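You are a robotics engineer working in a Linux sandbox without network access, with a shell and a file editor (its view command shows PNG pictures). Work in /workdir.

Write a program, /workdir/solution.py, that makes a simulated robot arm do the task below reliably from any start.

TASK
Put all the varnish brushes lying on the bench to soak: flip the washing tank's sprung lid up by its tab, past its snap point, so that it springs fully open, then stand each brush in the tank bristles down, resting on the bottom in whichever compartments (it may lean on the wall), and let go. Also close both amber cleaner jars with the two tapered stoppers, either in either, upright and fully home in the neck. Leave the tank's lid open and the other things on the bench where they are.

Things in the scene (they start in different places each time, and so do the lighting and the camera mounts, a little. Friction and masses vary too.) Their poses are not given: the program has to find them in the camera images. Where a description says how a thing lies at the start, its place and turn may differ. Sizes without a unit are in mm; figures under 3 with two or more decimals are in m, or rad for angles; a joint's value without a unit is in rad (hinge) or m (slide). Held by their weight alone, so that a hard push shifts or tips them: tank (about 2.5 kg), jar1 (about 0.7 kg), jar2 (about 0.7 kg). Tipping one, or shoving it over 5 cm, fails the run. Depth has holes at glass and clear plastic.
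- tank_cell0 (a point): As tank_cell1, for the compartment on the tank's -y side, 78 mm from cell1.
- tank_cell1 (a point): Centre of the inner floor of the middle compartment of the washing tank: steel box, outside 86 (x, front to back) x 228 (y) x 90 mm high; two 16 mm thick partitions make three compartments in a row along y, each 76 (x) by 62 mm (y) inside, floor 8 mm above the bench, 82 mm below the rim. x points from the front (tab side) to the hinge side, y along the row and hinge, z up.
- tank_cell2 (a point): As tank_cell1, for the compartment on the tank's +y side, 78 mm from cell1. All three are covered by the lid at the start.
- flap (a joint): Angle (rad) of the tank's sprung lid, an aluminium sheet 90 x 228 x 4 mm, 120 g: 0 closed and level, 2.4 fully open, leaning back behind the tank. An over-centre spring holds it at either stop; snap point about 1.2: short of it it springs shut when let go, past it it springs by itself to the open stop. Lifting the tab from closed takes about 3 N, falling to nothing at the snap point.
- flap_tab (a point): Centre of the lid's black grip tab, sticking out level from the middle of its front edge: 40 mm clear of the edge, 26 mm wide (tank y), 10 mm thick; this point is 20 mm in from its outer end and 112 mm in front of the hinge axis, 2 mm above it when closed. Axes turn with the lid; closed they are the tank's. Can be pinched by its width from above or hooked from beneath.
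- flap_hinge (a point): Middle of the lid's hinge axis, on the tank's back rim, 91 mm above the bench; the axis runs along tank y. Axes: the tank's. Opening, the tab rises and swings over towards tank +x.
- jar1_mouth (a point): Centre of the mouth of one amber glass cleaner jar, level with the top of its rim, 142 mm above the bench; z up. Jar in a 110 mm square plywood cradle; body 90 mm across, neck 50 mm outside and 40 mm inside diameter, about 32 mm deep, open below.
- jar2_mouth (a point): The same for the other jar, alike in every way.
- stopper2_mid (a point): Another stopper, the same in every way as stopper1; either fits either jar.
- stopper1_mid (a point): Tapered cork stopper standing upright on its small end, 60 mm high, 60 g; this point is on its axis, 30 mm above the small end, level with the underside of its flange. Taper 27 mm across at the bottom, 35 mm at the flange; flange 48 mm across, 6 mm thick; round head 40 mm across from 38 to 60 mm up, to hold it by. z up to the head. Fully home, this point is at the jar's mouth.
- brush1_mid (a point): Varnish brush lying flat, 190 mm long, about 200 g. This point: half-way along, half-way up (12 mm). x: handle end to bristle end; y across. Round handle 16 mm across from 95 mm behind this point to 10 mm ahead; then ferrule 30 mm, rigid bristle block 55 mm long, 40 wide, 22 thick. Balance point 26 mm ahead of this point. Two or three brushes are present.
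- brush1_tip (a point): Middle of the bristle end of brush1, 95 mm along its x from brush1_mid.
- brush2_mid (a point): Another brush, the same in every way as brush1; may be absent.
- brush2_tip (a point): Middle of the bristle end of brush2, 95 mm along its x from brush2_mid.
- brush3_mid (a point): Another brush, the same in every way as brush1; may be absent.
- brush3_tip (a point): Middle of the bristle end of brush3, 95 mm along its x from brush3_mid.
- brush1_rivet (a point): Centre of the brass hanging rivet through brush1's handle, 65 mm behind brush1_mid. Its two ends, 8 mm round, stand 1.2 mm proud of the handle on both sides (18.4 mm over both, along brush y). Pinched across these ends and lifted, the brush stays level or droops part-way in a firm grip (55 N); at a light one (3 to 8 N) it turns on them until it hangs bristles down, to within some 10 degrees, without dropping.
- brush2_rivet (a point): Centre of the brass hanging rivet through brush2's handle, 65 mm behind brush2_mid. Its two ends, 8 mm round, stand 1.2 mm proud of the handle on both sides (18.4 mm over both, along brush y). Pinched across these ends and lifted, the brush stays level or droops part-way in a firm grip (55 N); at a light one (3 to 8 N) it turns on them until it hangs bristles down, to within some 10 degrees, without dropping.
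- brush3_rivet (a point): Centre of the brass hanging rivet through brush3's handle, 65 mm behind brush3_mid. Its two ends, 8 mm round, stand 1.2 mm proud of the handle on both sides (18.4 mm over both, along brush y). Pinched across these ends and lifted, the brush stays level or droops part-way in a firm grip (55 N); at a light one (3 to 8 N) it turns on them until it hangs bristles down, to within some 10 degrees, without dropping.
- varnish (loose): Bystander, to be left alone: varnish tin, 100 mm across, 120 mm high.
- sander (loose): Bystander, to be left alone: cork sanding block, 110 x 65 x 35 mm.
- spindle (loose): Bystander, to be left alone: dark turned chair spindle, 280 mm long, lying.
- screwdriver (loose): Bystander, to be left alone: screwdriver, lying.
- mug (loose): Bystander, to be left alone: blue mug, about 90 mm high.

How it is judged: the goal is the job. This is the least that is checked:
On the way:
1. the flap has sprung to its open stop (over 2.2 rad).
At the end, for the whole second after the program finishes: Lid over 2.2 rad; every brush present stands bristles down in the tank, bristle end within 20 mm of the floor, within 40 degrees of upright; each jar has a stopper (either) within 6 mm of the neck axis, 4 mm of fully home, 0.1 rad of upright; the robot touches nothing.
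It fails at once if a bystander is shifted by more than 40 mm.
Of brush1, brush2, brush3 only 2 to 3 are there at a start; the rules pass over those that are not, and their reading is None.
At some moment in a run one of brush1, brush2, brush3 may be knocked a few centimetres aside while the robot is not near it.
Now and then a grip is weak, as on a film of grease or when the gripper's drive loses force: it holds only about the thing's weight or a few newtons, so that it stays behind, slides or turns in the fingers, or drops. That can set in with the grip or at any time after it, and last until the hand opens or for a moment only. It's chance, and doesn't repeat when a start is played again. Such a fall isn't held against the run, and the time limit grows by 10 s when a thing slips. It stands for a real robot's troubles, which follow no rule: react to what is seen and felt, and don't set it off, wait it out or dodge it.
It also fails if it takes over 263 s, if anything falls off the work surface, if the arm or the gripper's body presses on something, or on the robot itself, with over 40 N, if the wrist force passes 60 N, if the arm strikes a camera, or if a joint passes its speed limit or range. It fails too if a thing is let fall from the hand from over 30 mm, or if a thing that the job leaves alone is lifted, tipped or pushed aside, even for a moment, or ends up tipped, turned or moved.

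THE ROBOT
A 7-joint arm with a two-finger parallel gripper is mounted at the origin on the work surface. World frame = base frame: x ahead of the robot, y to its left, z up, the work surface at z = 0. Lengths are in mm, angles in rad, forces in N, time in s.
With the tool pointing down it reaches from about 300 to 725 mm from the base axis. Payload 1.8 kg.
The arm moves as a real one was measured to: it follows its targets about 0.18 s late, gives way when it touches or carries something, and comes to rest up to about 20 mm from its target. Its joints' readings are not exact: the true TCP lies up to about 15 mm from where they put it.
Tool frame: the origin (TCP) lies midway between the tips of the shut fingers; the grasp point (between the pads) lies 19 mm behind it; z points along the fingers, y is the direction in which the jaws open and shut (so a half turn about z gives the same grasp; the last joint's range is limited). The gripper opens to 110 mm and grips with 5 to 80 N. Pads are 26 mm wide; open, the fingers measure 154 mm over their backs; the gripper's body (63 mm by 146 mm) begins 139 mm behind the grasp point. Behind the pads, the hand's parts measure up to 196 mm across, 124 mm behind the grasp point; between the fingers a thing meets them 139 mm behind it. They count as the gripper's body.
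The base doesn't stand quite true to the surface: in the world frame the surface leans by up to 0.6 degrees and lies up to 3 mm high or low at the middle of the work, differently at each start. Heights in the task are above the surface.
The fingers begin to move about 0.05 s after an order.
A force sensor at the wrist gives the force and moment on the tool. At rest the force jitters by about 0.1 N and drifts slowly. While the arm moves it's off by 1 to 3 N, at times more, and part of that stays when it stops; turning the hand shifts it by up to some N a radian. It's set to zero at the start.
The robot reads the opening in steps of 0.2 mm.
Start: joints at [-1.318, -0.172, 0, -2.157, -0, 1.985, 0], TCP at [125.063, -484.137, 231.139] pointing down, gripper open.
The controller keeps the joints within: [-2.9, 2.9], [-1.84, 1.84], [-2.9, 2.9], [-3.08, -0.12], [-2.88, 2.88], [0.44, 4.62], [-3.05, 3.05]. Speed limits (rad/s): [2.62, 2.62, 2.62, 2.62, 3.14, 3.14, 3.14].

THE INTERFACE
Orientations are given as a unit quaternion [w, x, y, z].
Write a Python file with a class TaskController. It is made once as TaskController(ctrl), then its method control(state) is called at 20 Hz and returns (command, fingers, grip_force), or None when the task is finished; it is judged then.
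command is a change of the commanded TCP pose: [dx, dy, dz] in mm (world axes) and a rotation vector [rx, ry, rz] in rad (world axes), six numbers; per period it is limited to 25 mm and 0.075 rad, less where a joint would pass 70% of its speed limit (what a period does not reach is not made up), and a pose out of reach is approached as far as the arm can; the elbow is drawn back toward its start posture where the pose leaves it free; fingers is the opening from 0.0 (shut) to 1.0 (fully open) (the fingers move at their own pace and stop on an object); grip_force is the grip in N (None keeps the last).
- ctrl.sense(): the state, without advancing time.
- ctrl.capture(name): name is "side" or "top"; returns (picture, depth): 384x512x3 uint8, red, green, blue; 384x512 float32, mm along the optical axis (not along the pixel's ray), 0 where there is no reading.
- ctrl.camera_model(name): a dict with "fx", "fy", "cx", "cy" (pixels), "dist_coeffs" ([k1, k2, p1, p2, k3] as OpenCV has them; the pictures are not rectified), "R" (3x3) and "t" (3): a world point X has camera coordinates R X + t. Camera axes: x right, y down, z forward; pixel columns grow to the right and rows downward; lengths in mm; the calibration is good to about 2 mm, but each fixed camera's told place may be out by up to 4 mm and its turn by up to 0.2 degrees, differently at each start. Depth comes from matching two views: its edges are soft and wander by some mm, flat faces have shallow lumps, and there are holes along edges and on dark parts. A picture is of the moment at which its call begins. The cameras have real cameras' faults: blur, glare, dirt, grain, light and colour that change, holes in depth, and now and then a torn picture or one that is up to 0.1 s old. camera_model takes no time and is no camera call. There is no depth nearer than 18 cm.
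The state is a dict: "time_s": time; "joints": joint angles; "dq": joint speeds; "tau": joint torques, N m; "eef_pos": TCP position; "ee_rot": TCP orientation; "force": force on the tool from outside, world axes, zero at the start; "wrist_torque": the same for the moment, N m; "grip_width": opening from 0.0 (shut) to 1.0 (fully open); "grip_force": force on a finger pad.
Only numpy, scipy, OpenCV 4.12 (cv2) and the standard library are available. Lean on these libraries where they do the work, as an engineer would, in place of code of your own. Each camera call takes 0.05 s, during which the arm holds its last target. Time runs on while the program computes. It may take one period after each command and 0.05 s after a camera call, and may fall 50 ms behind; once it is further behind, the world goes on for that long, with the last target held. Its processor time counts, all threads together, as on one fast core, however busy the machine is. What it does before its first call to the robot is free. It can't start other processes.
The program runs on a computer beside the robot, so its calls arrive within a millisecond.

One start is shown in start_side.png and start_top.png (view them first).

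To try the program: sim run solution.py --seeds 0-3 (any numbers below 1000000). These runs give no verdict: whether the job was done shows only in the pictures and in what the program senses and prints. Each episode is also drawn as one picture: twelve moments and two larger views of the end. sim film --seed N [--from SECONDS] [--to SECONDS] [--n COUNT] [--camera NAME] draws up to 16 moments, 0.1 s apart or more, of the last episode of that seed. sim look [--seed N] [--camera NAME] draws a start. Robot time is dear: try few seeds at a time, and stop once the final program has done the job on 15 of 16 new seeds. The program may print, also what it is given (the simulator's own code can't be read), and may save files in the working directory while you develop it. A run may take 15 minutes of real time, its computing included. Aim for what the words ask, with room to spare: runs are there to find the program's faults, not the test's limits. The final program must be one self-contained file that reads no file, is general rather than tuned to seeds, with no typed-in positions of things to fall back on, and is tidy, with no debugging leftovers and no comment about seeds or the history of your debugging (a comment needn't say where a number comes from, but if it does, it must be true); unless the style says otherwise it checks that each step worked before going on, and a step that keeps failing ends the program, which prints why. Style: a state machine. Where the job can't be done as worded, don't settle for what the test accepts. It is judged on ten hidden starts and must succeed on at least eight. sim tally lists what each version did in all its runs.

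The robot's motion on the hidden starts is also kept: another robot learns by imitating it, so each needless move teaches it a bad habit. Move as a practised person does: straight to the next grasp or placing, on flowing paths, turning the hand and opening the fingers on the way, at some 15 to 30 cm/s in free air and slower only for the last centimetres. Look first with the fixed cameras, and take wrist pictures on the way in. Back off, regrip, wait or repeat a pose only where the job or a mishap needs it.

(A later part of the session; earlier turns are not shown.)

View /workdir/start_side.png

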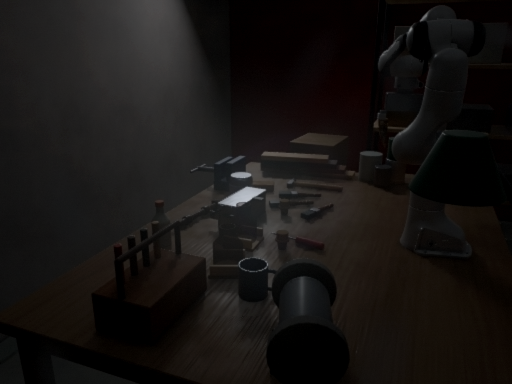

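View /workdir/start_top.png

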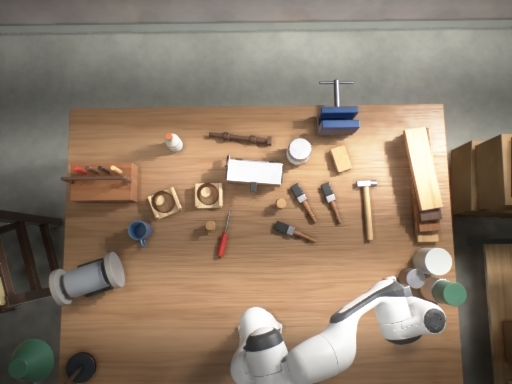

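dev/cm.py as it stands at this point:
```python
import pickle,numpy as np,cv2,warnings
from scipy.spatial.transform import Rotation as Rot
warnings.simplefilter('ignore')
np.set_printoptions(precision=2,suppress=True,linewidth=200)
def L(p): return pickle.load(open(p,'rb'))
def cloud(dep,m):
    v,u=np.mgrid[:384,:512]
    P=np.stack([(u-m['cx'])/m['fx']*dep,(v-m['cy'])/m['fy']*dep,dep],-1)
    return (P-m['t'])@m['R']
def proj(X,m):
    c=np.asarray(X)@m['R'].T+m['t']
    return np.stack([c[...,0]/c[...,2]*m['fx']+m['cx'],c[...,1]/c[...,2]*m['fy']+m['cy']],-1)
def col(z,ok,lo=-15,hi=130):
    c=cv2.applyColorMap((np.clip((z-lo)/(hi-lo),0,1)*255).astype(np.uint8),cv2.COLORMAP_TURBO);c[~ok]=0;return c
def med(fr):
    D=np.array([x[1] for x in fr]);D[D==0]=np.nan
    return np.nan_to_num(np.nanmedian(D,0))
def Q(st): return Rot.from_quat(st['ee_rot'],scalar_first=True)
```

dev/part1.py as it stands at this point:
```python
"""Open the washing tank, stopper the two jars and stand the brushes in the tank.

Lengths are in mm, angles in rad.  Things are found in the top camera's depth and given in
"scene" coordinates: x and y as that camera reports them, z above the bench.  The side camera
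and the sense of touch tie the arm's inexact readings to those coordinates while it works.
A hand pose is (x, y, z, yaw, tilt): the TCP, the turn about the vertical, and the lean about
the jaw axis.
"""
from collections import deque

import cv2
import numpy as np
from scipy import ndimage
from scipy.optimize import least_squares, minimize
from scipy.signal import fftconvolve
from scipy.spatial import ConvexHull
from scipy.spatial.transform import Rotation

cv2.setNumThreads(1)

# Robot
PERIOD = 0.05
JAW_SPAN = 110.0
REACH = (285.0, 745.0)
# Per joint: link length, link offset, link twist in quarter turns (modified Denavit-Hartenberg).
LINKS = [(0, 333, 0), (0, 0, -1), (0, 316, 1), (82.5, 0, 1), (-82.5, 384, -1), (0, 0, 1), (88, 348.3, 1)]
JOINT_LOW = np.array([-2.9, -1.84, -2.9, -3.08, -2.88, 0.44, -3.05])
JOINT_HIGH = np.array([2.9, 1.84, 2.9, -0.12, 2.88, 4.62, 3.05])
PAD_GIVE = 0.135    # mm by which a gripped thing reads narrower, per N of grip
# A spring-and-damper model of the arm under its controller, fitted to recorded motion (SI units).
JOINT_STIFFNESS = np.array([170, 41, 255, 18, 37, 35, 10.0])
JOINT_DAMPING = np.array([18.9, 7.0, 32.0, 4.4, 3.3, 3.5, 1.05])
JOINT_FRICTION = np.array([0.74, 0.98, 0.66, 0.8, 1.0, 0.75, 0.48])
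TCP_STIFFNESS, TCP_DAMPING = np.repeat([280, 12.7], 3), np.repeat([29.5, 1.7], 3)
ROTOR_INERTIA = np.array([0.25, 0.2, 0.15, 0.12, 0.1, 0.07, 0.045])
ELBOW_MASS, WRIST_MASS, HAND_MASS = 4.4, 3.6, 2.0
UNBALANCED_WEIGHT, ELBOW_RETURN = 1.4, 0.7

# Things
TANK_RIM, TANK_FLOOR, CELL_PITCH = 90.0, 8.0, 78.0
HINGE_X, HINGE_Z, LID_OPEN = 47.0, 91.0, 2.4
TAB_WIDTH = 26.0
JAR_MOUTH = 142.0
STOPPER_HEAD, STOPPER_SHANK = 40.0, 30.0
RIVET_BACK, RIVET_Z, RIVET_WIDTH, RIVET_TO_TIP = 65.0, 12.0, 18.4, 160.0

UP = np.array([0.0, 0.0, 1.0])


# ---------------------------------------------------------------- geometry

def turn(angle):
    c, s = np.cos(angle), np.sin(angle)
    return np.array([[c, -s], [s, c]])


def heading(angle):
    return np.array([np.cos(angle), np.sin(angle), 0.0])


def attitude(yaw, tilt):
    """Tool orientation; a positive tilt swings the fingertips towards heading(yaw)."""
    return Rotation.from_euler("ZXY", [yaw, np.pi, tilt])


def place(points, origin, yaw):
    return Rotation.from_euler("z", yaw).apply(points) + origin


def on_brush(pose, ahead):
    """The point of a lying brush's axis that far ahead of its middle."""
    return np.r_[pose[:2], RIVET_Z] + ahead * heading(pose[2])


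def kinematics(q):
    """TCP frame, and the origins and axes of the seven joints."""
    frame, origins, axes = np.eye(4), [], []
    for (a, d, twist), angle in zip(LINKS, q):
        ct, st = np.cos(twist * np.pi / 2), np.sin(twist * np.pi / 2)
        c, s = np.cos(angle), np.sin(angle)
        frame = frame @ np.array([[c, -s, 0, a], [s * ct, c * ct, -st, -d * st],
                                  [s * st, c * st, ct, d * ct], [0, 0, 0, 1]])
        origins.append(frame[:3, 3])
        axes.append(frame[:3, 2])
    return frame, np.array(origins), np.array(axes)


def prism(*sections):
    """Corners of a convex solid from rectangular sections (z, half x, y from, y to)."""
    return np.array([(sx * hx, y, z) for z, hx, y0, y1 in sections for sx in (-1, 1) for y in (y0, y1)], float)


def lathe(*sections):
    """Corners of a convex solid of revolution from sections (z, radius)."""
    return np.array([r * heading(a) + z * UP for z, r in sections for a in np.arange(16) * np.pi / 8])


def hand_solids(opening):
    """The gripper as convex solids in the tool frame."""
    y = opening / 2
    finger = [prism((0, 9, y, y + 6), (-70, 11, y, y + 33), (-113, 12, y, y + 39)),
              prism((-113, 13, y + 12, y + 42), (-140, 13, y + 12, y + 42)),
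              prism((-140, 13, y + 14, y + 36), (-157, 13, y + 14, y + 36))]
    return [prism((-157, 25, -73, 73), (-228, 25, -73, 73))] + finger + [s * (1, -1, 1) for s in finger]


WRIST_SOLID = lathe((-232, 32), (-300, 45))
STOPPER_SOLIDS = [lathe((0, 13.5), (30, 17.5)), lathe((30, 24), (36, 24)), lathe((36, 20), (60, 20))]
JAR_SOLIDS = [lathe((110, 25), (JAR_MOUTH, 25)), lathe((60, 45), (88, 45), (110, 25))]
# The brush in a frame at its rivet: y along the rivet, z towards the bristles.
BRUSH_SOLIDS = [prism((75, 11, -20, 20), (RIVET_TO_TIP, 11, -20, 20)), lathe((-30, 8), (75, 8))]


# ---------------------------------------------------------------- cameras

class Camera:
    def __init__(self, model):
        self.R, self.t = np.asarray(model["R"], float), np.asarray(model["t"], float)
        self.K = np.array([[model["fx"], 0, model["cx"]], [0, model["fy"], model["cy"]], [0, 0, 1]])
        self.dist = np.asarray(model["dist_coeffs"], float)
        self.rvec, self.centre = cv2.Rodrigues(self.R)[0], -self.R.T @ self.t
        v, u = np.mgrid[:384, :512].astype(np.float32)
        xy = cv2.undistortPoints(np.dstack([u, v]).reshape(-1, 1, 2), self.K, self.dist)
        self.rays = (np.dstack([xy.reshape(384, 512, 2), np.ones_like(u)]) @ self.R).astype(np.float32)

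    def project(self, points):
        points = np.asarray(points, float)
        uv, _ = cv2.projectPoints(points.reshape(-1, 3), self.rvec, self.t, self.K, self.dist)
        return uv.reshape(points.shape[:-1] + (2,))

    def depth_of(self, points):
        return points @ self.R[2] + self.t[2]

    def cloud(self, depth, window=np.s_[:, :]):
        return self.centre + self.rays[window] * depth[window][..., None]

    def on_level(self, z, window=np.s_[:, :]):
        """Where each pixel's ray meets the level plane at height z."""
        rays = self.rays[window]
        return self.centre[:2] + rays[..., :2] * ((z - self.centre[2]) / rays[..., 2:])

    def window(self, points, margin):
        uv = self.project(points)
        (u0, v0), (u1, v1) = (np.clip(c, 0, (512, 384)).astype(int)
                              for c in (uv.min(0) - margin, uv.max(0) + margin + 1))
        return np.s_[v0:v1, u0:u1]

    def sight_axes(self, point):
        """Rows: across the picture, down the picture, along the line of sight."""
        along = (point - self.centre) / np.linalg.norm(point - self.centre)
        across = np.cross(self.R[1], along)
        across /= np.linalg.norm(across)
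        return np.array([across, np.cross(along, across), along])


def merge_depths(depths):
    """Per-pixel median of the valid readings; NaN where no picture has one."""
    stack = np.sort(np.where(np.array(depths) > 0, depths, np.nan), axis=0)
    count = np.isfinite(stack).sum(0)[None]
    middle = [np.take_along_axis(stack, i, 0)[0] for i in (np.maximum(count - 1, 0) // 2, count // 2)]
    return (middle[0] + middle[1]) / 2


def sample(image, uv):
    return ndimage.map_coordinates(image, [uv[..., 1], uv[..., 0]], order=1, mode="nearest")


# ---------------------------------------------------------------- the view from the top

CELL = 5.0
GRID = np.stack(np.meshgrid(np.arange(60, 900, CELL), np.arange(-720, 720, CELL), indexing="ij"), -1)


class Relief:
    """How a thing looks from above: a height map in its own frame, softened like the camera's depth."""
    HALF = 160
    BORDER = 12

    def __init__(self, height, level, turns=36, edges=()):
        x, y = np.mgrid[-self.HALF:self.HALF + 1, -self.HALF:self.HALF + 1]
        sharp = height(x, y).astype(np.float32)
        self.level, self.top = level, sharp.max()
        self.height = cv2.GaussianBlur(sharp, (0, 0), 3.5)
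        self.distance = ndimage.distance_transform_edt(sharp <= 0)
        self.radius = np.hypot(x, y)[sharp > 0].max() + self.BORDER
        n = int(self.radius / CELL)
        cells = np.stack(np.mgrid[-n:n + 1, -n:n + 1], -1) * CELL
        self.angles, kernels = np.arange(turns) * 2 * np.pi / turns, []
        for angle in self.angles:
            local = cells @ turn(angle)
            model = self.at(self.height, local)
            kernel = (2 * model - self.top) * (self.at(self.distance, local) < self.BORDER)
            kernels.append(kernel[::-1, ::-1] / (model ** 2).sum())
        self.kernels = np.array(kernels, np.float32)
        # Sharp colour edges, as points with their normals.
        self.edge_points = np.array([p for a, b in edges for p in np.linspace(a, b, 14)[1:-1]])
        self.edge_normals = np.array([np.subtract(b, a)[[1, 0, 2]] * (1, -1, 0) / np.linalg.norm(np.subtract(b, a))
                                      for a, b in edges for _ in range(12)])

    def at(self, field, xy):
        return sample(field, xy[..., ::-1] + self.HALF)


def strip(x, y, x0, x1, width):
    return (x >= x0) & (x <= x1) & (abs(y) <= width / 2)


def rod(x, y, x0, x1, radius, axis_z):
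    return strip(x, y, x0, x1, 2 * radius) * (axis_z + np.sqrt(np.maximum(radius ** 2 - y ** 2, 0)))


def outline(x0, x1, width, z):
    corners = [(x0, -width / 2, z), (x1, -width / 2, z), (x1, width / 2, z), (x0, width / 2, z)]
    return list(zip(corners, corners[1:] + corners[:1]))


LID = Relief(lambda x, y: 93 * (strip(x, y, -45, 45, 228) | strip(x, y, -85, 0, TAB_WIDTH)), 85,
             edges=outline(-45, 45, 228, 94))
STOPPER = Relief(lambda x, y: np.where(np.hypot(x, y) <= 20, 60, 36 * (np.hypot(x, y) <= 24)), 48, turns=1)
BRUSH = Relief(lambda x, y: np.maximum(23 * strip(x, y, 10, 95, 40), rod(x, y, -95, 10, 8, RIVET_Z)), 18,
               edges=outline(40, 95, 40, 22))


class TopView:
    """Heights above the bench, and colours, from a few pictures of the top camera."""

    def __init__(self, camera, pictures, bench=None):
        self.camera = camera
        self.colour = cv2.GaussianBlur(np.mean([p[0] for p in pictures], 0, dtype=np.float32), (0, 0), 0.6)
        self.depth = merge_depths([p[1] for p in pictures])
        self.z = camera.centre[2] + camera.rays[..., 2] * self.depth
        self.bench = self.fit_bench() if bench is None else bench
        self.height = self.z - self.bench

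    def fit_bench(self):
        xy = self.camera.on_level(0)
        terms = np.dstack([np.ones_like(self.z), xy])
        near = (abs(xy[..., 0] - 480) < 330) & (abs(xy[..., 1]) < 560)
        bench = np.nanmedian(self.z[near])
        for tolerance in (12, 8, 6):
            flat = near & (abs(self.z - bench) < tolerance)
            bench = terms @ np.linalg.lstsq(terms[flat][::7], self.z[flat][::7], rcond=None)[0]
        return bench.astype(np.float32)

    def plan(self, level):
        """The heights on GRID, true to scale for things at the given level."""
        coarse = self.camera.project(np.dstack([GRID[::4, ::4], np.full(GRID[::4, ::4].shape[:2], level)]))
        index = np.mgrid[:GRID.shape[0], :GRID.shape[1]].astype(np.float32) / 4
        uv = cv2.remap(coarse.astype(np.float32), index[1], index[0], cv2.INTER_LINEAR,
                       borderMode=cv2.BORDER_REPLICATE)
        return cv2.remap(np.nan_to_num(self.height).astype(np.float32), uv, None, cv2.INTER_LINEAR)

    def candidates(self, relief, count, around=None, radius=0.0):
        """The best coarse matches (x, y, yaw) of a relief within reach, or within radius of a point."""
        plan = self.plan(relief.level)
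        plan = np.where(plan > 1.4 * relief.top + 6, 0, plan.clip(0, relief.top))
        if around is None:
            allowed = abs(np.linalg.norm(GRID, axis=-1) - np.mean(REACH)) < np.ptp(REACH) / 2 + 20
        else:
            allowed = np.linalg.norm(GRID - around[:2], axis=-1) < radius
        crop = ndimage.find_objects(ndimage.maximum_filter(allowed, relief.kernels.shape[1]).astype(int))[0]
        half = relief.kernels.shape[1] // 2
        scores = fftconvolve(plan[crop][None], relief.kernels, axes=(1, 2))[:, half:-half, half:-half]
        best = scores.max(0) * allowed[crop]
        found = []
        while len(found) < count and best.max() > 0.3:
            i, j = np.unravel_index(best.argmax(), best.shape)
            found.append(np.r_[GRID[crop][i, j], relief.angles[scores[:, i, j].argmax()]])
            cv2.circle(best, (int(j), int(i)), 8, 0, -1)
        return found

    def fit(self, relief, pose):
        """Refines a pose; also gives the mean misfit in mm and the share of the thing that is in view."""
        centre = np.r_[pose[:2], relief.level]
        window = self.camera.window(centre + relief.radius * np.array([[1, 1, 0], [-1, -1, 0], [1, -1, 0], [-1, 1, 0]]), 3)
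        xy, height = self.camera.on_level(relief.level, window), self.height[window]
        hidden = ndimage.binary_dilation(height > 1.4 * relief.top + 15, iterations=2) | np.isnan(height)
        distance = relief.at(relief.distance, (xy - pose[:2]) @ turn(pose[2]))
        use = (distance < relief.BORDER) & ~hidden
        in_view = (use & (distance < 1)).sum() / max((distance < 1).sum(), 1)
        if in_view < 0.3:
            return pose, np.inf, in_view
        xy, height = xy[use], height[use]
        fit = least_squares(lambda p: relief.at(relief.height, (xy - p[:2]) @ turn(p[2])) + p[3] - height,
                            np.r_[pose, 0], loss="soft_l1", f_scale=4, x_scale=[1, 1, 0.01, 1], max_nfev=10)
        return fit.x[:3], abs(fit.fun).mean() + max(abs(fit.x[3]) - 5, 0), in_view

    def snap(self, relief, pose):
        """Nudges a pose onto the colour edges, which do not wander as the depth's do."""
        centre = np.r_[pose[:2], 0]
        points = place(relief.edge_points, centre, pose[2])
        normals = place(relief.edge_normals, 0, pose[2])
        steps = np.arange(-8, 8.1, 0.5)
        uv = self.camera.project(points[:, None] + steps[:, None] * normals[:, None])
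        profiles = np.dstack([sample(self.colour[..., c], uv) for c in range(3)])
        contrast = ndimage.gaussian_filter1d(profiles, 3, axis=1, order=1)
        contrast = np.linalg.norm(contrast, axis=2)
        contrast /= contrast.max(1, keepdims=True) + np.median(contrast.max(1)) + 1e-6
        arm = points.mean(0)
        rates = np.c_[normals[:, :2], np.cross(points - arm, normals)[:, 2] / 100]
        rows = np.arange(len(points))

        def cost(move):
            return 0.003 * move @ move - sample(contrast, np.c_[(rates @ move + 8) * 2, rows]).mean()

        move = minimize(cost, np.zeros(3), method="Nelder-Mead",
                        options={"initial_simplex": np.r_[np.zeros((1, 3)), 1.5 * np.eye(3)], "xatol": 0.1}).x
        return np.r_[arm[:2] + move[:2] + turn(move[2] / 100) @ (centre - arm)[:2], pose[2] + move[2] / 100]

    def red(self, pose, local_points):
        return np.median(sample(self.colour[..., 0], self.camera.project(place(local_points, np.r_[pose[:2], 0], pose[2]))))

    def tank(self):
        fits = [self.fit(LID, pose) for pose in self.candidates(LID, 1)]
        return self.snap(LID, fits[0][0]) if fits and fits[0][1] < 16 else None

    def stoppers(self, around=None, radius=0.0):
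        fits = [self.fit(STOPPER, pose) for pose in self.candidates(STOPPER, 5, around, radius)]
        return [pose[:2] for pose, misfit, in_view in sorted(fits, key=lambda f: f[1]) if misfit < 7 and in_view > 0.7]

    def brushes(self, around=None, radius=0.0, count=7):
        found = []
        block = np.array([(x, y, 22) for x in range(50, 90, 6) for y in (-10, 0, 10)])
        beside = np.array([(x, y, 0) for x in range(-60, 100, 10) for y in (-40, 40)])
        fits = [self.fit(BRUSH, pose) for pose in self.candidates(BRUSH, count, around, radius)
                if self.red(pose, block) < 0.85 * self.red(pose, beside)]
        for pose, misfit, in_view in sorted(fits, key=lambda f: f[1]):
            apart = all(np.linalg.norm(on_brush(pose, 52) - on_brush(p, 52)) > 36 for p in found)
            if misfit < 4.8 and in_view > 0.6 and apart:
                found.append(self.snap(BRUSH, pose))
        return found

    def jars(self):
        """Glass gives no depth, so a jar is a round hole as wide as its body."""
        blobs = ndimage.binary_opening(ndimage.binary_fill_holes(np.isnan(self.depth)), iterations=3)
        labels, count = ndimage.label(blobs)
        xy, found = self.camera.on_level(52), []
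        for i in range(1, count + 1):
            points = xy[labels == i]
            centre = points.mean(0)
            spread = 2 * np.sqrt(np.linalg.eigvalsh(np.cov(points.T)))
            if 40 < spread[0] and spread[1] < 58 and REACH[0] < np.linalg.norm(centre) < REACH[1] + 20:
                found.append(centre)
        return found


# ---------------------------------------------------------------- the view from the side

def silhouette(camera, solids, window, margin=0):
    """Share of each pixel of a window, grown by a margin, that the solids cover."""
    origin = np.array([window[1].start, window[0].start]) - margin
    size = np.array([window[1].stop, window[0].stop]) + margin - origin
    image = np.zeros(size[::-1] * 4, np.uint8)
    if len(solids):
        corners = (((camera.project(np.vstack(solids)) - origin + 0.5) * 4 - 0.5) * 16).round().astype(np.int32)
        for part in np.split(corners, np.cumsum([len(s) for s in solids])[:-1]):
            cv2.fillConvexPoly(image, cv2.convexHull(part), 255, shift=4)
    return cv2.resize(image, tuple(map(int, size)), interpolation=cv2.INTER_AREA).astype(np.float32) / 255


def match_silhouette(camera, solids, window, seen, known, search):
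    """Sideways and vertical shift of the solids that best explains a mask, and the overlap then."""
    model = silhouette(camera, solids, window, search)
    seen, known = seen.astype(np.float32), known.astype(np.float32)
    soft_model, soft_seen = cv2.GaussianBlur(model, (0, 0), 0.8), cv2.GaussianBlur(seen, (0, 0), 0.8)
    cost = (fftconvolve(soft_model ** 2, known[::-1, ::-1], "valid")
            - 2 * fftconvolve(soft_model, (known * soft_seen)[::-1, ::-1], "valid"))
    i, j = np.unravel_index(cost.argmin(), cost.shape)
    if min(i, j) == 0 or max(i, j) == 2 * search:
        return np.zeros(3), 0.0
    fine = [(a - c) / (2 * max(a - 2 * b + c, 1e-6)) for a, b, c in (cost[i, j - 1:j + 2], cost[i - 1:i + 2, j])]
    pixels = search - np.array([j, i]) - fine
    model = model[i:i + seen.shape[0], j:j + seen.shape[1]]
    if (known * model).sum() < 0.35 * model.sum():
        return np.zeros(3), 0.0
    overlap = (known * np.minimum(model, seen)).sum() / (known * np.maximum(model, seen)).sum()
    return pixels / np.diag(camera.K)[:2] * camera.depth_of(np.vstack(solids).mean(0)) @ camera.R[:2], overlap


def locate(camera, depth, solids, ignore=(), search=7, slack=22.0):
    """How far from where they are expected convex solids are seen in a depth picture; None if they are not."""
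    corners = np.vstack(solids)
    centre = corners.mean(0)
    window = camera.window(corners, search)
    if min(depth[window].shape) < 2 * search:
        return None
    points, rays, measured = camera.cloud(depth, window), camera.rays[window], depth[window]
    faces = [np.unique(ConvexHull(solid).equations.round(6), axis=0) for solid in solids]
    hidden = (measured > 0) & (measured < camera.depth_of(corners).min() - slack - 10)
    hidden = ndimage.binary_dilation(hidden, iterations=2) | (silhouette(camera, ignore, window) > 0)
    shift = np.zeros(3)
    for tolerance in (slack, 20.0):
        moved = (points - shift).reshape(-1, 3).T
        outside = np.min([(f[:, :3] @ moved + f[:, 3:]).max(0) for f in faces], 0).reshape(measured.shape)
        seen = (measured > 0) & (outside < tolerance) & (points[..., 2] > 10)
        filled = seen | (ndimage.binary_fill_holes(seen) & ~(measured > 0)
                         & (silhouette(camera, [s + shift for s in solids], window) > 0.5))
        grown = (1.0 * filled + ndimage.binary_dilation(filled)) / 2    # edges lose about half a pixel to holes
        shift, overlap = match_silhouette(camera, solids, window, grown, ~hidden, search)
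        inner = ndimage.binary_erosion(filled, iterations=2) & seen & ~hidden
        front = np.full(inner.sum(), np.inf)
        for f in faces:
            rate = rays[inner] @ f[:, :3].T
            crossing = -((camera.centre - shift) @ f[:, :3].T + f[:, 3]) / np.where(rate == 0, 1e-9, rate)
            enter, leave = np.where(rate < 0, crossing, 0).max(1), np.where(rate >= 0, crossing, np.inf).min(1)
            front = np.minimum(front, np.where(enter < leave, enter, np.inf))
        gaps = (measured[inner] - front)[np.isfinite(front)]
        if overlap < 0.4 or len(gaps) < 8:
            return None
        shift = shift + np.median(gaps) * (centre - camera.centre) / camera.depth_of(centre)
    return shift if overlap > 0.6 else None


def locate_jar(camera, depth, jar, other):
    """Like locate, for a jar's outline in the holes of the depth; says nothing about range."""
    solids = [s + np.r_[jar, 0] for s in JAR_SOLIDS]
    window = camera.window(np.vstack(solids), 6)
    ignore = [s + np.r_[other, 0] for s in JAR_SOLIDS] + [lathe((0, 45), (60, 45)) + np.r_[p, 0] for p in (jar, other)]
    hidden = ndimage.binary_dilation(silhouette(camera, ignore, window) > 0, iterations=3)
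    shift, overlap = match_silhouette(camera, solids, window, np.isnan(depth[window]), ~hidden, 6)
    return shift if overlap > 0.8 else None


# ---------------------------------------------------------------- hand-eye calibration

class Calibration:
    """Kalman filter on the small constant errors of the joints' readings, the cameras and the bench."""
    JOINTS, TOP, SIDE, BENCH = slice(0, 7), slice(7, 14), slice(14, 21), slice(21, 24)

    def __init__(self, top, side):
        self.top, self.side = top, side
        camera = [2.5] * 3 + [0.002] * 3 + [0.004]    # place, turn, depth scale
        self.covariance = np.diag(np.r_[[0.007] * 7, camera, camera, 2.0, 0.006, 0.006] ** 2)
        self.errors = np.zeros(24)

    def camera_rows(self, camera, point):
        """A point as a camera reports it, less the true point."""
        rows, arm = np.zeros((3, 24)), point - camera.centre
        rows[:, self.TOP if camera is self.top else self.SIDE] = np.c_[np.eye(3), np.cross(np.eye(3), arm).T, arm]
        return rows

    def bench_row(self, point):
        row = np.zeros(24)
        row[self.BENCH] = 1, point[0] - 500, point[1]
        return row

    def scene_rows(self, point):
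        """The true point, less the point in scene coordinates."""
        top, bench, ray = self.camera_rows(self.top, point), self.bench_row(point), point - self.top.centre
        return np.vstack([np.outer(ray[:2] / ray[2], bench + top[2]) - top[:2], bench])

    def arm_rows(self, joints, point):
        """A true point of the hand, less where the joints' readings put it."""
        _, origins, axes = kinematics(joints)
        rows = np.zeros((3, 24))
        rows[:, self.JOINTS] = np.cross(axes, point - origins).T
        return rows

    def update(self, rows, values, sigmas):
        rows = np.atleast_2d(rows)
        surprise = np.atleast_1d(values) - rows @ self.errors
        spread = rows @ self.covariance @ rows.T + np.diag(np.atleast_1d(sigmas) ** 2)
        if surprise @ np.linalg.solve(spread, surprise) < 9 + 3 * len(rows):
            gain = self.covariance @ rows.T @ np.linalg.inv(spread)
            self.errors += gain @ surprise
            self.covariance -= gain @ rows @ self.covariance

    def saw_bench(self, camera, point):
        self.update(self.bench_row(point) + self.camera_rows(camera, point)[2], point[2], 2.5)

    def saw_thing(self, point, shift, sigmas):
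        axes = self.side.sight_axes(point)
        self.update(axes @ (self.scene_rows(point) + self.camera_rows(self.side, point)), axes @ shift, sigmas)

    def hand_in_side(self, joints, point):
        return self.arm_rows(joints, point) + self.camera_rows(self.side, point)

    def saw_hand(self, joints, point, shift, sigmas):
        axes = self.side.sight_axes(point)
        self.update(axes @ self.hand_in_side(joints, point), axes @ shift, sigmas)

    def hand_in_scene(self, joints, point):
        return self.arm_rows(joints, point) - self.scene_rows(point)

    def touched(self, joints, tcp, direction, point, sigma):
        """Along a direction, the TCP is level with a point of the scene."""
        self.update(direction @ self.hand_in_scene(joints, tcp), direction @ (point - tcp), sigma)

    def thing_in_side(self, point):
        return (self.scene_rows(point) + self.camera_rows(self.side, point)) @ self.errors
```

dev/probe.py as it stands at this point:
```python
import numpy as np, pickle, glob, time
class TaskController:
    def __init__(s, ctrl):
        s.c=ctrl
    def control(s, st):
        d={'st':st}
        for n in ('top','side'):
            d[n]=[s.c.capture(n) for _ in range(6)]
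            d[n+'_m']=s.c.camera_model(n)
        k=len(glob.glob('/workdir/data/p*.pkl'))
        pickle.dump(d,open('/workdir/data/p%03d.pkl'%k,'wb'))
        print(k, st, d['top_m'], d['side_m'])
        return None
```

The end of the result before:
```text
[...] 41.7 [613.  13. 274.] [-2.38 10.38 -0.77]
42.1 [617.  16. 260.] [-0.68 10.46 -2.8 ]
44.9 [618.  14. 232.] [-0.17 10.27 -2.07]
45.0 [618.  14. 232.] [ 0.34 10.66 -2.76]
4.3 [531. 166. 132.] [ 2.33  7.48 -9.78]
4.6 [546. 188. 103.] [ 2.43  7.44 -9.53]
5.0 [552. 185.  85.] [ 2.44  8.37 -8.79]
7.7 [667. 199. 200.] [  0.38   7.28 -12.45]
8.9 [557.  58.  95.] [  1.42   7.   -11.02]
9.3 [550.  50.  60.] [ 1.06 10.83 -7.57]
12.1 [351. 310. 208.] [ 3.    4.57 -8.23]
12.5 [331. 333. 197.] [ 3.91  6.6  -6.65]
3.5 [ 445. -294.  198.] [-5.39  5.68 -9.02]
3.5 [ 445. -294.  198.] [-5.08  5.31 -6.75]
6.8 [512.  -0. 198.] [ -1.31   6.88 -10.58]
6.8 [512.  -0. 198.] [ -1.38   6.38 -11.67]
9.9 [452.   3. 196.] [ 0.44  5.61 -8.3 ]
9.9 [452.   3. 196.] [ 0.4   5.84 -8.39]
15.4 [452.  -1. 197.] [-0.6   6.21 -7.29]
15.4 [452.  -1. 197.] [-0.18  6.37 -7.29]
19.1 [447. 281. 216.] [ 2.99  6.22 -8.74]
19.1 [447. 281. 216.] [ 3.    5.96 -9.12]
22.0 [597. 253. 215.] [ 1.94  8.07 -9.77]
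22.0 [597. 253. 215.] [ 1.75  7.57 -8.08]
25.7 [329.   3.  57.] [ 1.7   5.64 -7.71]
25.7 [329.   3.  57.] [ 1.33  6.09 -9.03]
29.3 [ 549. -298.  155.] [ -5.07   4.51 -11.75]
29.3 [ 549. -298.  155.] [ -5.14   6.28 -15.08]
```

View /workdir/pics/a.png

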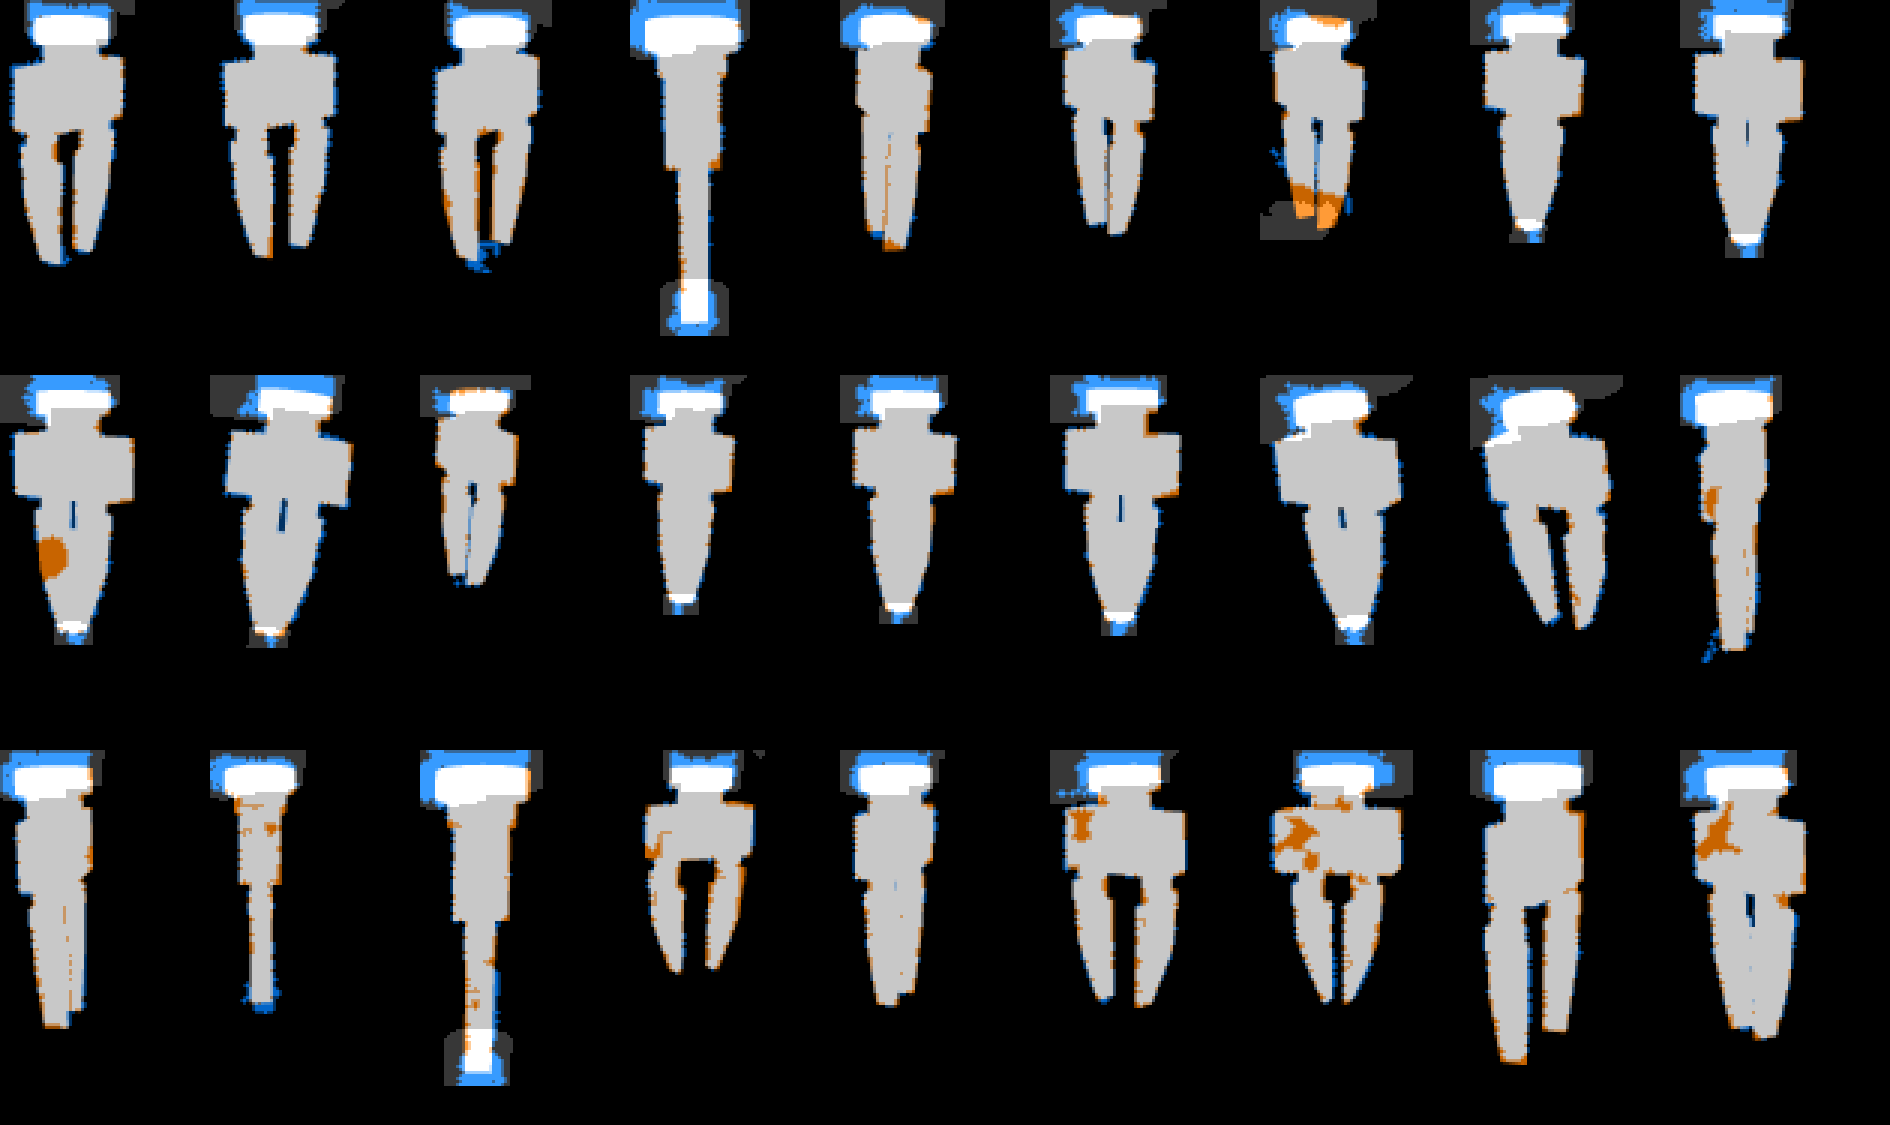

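```bash
cd /workdir; python3 - <<'E'
s=open('dev/part1.py').read()
a=s.index('def hand_solids');b=s.index('STOPPER_SOLIDS =')
s=s[:a]+'''def hand_solids(opening):
    """The gripper and the flange as the depth shows them: convex solids in the tool frame."""
    y = opening / 2
    finger = [prism((0, 12.3, y, y + 4.5), (-71, 11.6, y, y + 35), (-119, 12.4, y, y + 39)),
              prism((-119, 13.4, y + 10, y + 40.5), (-141, 13.4, y + 10, y + 40.5)),
              prism((-141, 11.5, y + 8, y + 33.5), (-158, 11.5, y + 8, y + 33.5))]
    body = [prism((-158, 23.5, -69, 69), (-227, 23.5, -69, 69)), lathe((-227, 30.5), (-251, 30.5)),
            lathe((-251, 41.5), (-275, 41.5))]
    return body + finger + [s * (1, -1, 1) for s in finger]


def hand_skin(opening):
    """Points all over the hand and the wrist, in the tool frame, for clearance checks."""
    solids = hand_solids(opening)[3:] + [prism((-158, 32, -73, 73), (-227, 32, -73, 73))]
    points = [np.linspace(s[:, None], s[None], 9).reshape(-1, 3) for s in solids]
    return np.unique(np.vstack(points + [lathe(*((z, 55) for z in range(-245, -450, -30)))]).round(), axis=0)


# What lies above the modelled part of the hand: the last link and its handgrip.
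WRIST_SOLIDS = [lathe((-262, 50), (-330, 50)), place(prism((-243, 32, 30, 100), (-300, 32, 30, 100)), 0, -np.pi / 4)]
'''+s[b:]
s=s.replace("self.height = cv2.GaussianBlur(sharp, (0, 0), 3.5)","self.height = cv2.GaussianBlur(sharp, (0, 0), 4.5)")
s=s.replace("""        self.height = self.z - self.bench
""","""        valid = np.isfinite(self.z)
        total, weight = (cv2.GaussianBlur(a.astype(np.float32), (3, 3), 0.7)
                         for a in (np.nan_to_num(self.z - self.bench), valid))
        self.height = np.where(valid, total / np.maximum(weight, 1e-3), np.nan)
""")
s=s.replace("""        return fit.x[:3], abs(fit.fun).mean() + max(abs(fit.x[3]) - 5, 0), in_view
""","""        # A neighbour that rises beside the thing says little against it.
        misfit = np.where(distance[use] > 4, np.maximum(fit.fun, -0.25 * relief.top), fit.fun)
        return fit.x[:3], abs(misfit).mean() + max(abs(fit.x[3]) - 6, 0), in_view
""")
open('dev/part1.py','w').write(s)
E
cat > dev/v12.py <<'E'
from cm import *
import glob
import part1 as S
block = np.array([(x, y, 22) for x in range(50, 90, 6) for y in (-10, 0, 10)]);fer=np.array([(x, y, 22) for x in (18,25,32) for y in (-10, 0, 10)])
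beside = np.array([(x, y, 0) for x in range(-60, 100, 10) for y in (-40, 40)])
for f in sorted(glob.glob('data/p*.pkl')):
    d=L(f);top=S.Camera(d['top_m'])
    for n in (4,1):
        v=S.TopView(top,d['top'][:n]);o=[]
        for p in v.candidates(S.BRUSH,8):
            p,m,iv=v.fit(S.BRUSH,p);o.append((m,v.red(p,block)/v.red(p,beside),v.red(p,block)/v.red(p,fer)))
        print(n,' '.join('%.1f/%.2f/%.2f'%x for x in sorted(o)[:6]),'|',sorted(round(float(v.fit(S.STOPPER,p)[1]),1) for p in v.candidates(S.STOPPER,5))[:3],round(v.fit(S.LID,v.tank())[1],1))
E
python3 dev/v12.py
```

```text
4 2.0/0.50/0.48 2.0/0.49/0.45 3.7/1.00/2.07 4.3/0.99/2.01 4.7/1.04/1.00 5.3/1.01/0.90 | [1.8, 2.6, 23.4] 5.8
1 2.4/0.50/0.48 2.4/0.49/0.45 3.3/1.02/2.12 4.5/0.98/1.99 4.8/1.10/1.05 5.4/1.01/0.91 | [2.5, 3.6, 22.1] 5.3
4 1.4/0.71/0.68 1.8/0.52/0.52 2.0/0.49/0.49 3.9/1.02/0.99 4.2/0.95/1.83 4.2/0.95/1.91 | [2.1, 3.5, 8.9] 6.9
1 2.1/0.76/0.75 2.3/0.55/0.55 2.6/0.51/0.51 3.9/0.99/0.99 4.4/0.98/1.76 4.4/0.97/1.88 | [3.1, 3.9, 14.8] 7.3
4 1.5/0.52/0.46 2.1/0.41/0.39 4.0/1.13/0.94 4.4/1.02/2.02 4.5/1.11/2.44 5.5/0.55/0.85 | [1.5, 1.8, 8.3] 7.0
1 2.3/0.41/0.39 2.4/0.52/0.46 4.4/1.16/0.93 4.8/1.12/2.41 5.1/1.24/1.11 5.5/0.58/0.95 | [2.0, 2.5, 7.9] 7.8
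4 2.3/0.42/0.42 2.5/0.43/0.39 3.6/0.96/2.28 3.8/1.10/2.52 4.1/1.23/1.00 4.8/1.22/0.92 | [3.1, 3.2, 12.3] 6.0
1 2.8/0.44/0.40 3.0/0.42/0.42 4.2/0.97/2.29 4.3/1.10/2.50 4.4/1.20/0.96 4.9/1.23/0.90 | [3.1, 3.2, 19.1] 6.8
4 1.7/0.44/0.43 1.8/0.40/0.40 1.9/0.54/0.45 3.5/0.99/2.48 3.5/0.93/2.14 4.0/1.08/2.01 | [2.2, 2.4, 47.7] 5.9
1 2.1/0.42/0.42 2.2/0.54/0.43 2.6/0.37/0.37 3.6/0.93/2.24 4.2/1.10/2.11 4.3/0.98/2.57 | [3.3, 3.8, 14.8] 6.3
4 2.1/0.47/0.40 2.2/0.43/0.38 2.8/0.45/0.36 3.3/1.14/2.56 3.8/0.92/2.11 4.0/1.11/2.43 | [1.7, 3.3, 11.2] 6.0
1 2.4/0.49/0.41 2.9/0.44/0.40 3.5/0.45/0.38 4.5/1.11/2.37 4.6/0.84/1.92 5.0/1.18/2.61 | [2.5, 2.7, 12.9] 6.6
4 1.8/0.48/0.50 1.9/0.50/0.52 2.0/0.47/0.51 3.3/0.91/1.86 3.6/1.03/1.94 4.0/0.97/1.94 | [1.9, 2.4, 10.9] 6.2
1 2.4/0.49/0.52 2.4/0.47/0.50 2.9/0.49/0.51 3.5/0.91/1.86 4.2/0.96/1.92 4.3/1.02/1.95 | [2.3, 2.6, 17.7] 6.3
4 2.0/0.30/0.25 2.1/0.34/0.22 2.4/1.43/4.53 2.7/1.15/3.85 4.5/1.60/1.08 5.1/1.29/0.94 | [1.8, 2.0, 12.8] 7.2
1 2.7/0.34/0.22 2.7/0.28/0.24 3.6/1.28/4.12 4.2/1.50/1.04 4.6/1.06/3.74 4.8/1.11/0.80 | [2.7, 2.8, 6.5] 7.2
4 2.0/0.43/0.47 2.1/0.46/0.45 3.5/0.91/1.94 3.6/0.84/1.95 4.3/1.04/0.93 4.6/1.02/0.96 | [2.3, 2.5, 12.5] 6.2
1 2.7/0.46/0.45 3.0/0.44/0.47 4.0/0.84/1.98 4.4/1.04/0.95 4.6/1.01/0.94 4.7/1.00/0.97 | [2.7, 3.1, 19.6] 6.8
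4 1.6/0.73/0.73 2.2/0.60/0.60 2.3/0.66/0.66 3.6/1.00/1.37 4.2/0.99/1.63 4.3/0.93/0.99 | [2.0, 2.1, 14.7] 6.5
1 2.2/0.75/0.75 2.4/0.62/0.62 2.7/0.67/0.67 3.8/0.99/1.34 4.2/0.95/0.99 4.4/1.00/1.48 | [2.2, 2.8, 12.5] 6.4
4 2.5/0.48/0.48 2.6/0.64/0.58 4.2/1.01/2.09 4.2/1.06/1.62 4.4/1.16/1.00 4.7/1.03/0.98 | [1.8, 2.2, 12.5] 4.9
1 2.6/0.48/0.49 3.2/0.65/0.59 4.3/1.05/1.59 4.4/0.99/2.06 4.6/1.15/0.99 4.8/1.01/0.95 | [2.1, 2.3, 19.0] 4.8
4 1.9/0.76/0.75 2.1/0.73/0.72 2.7/0.69/0.68 3.8/1.01/1.33 3.9/1.00/1.01 3.9/1.00/1.38 | [1.7, 2.7, 22.2] 6.3
1 2.3/0.83/0.83 2.5/0.80/0.80 3.1/0.72/0.72 3.8/0.99/1.00 4.2/1.00/1.25 4.4/1.01/1.40 | [2.4, 3.6, 23.3] 6.2
```

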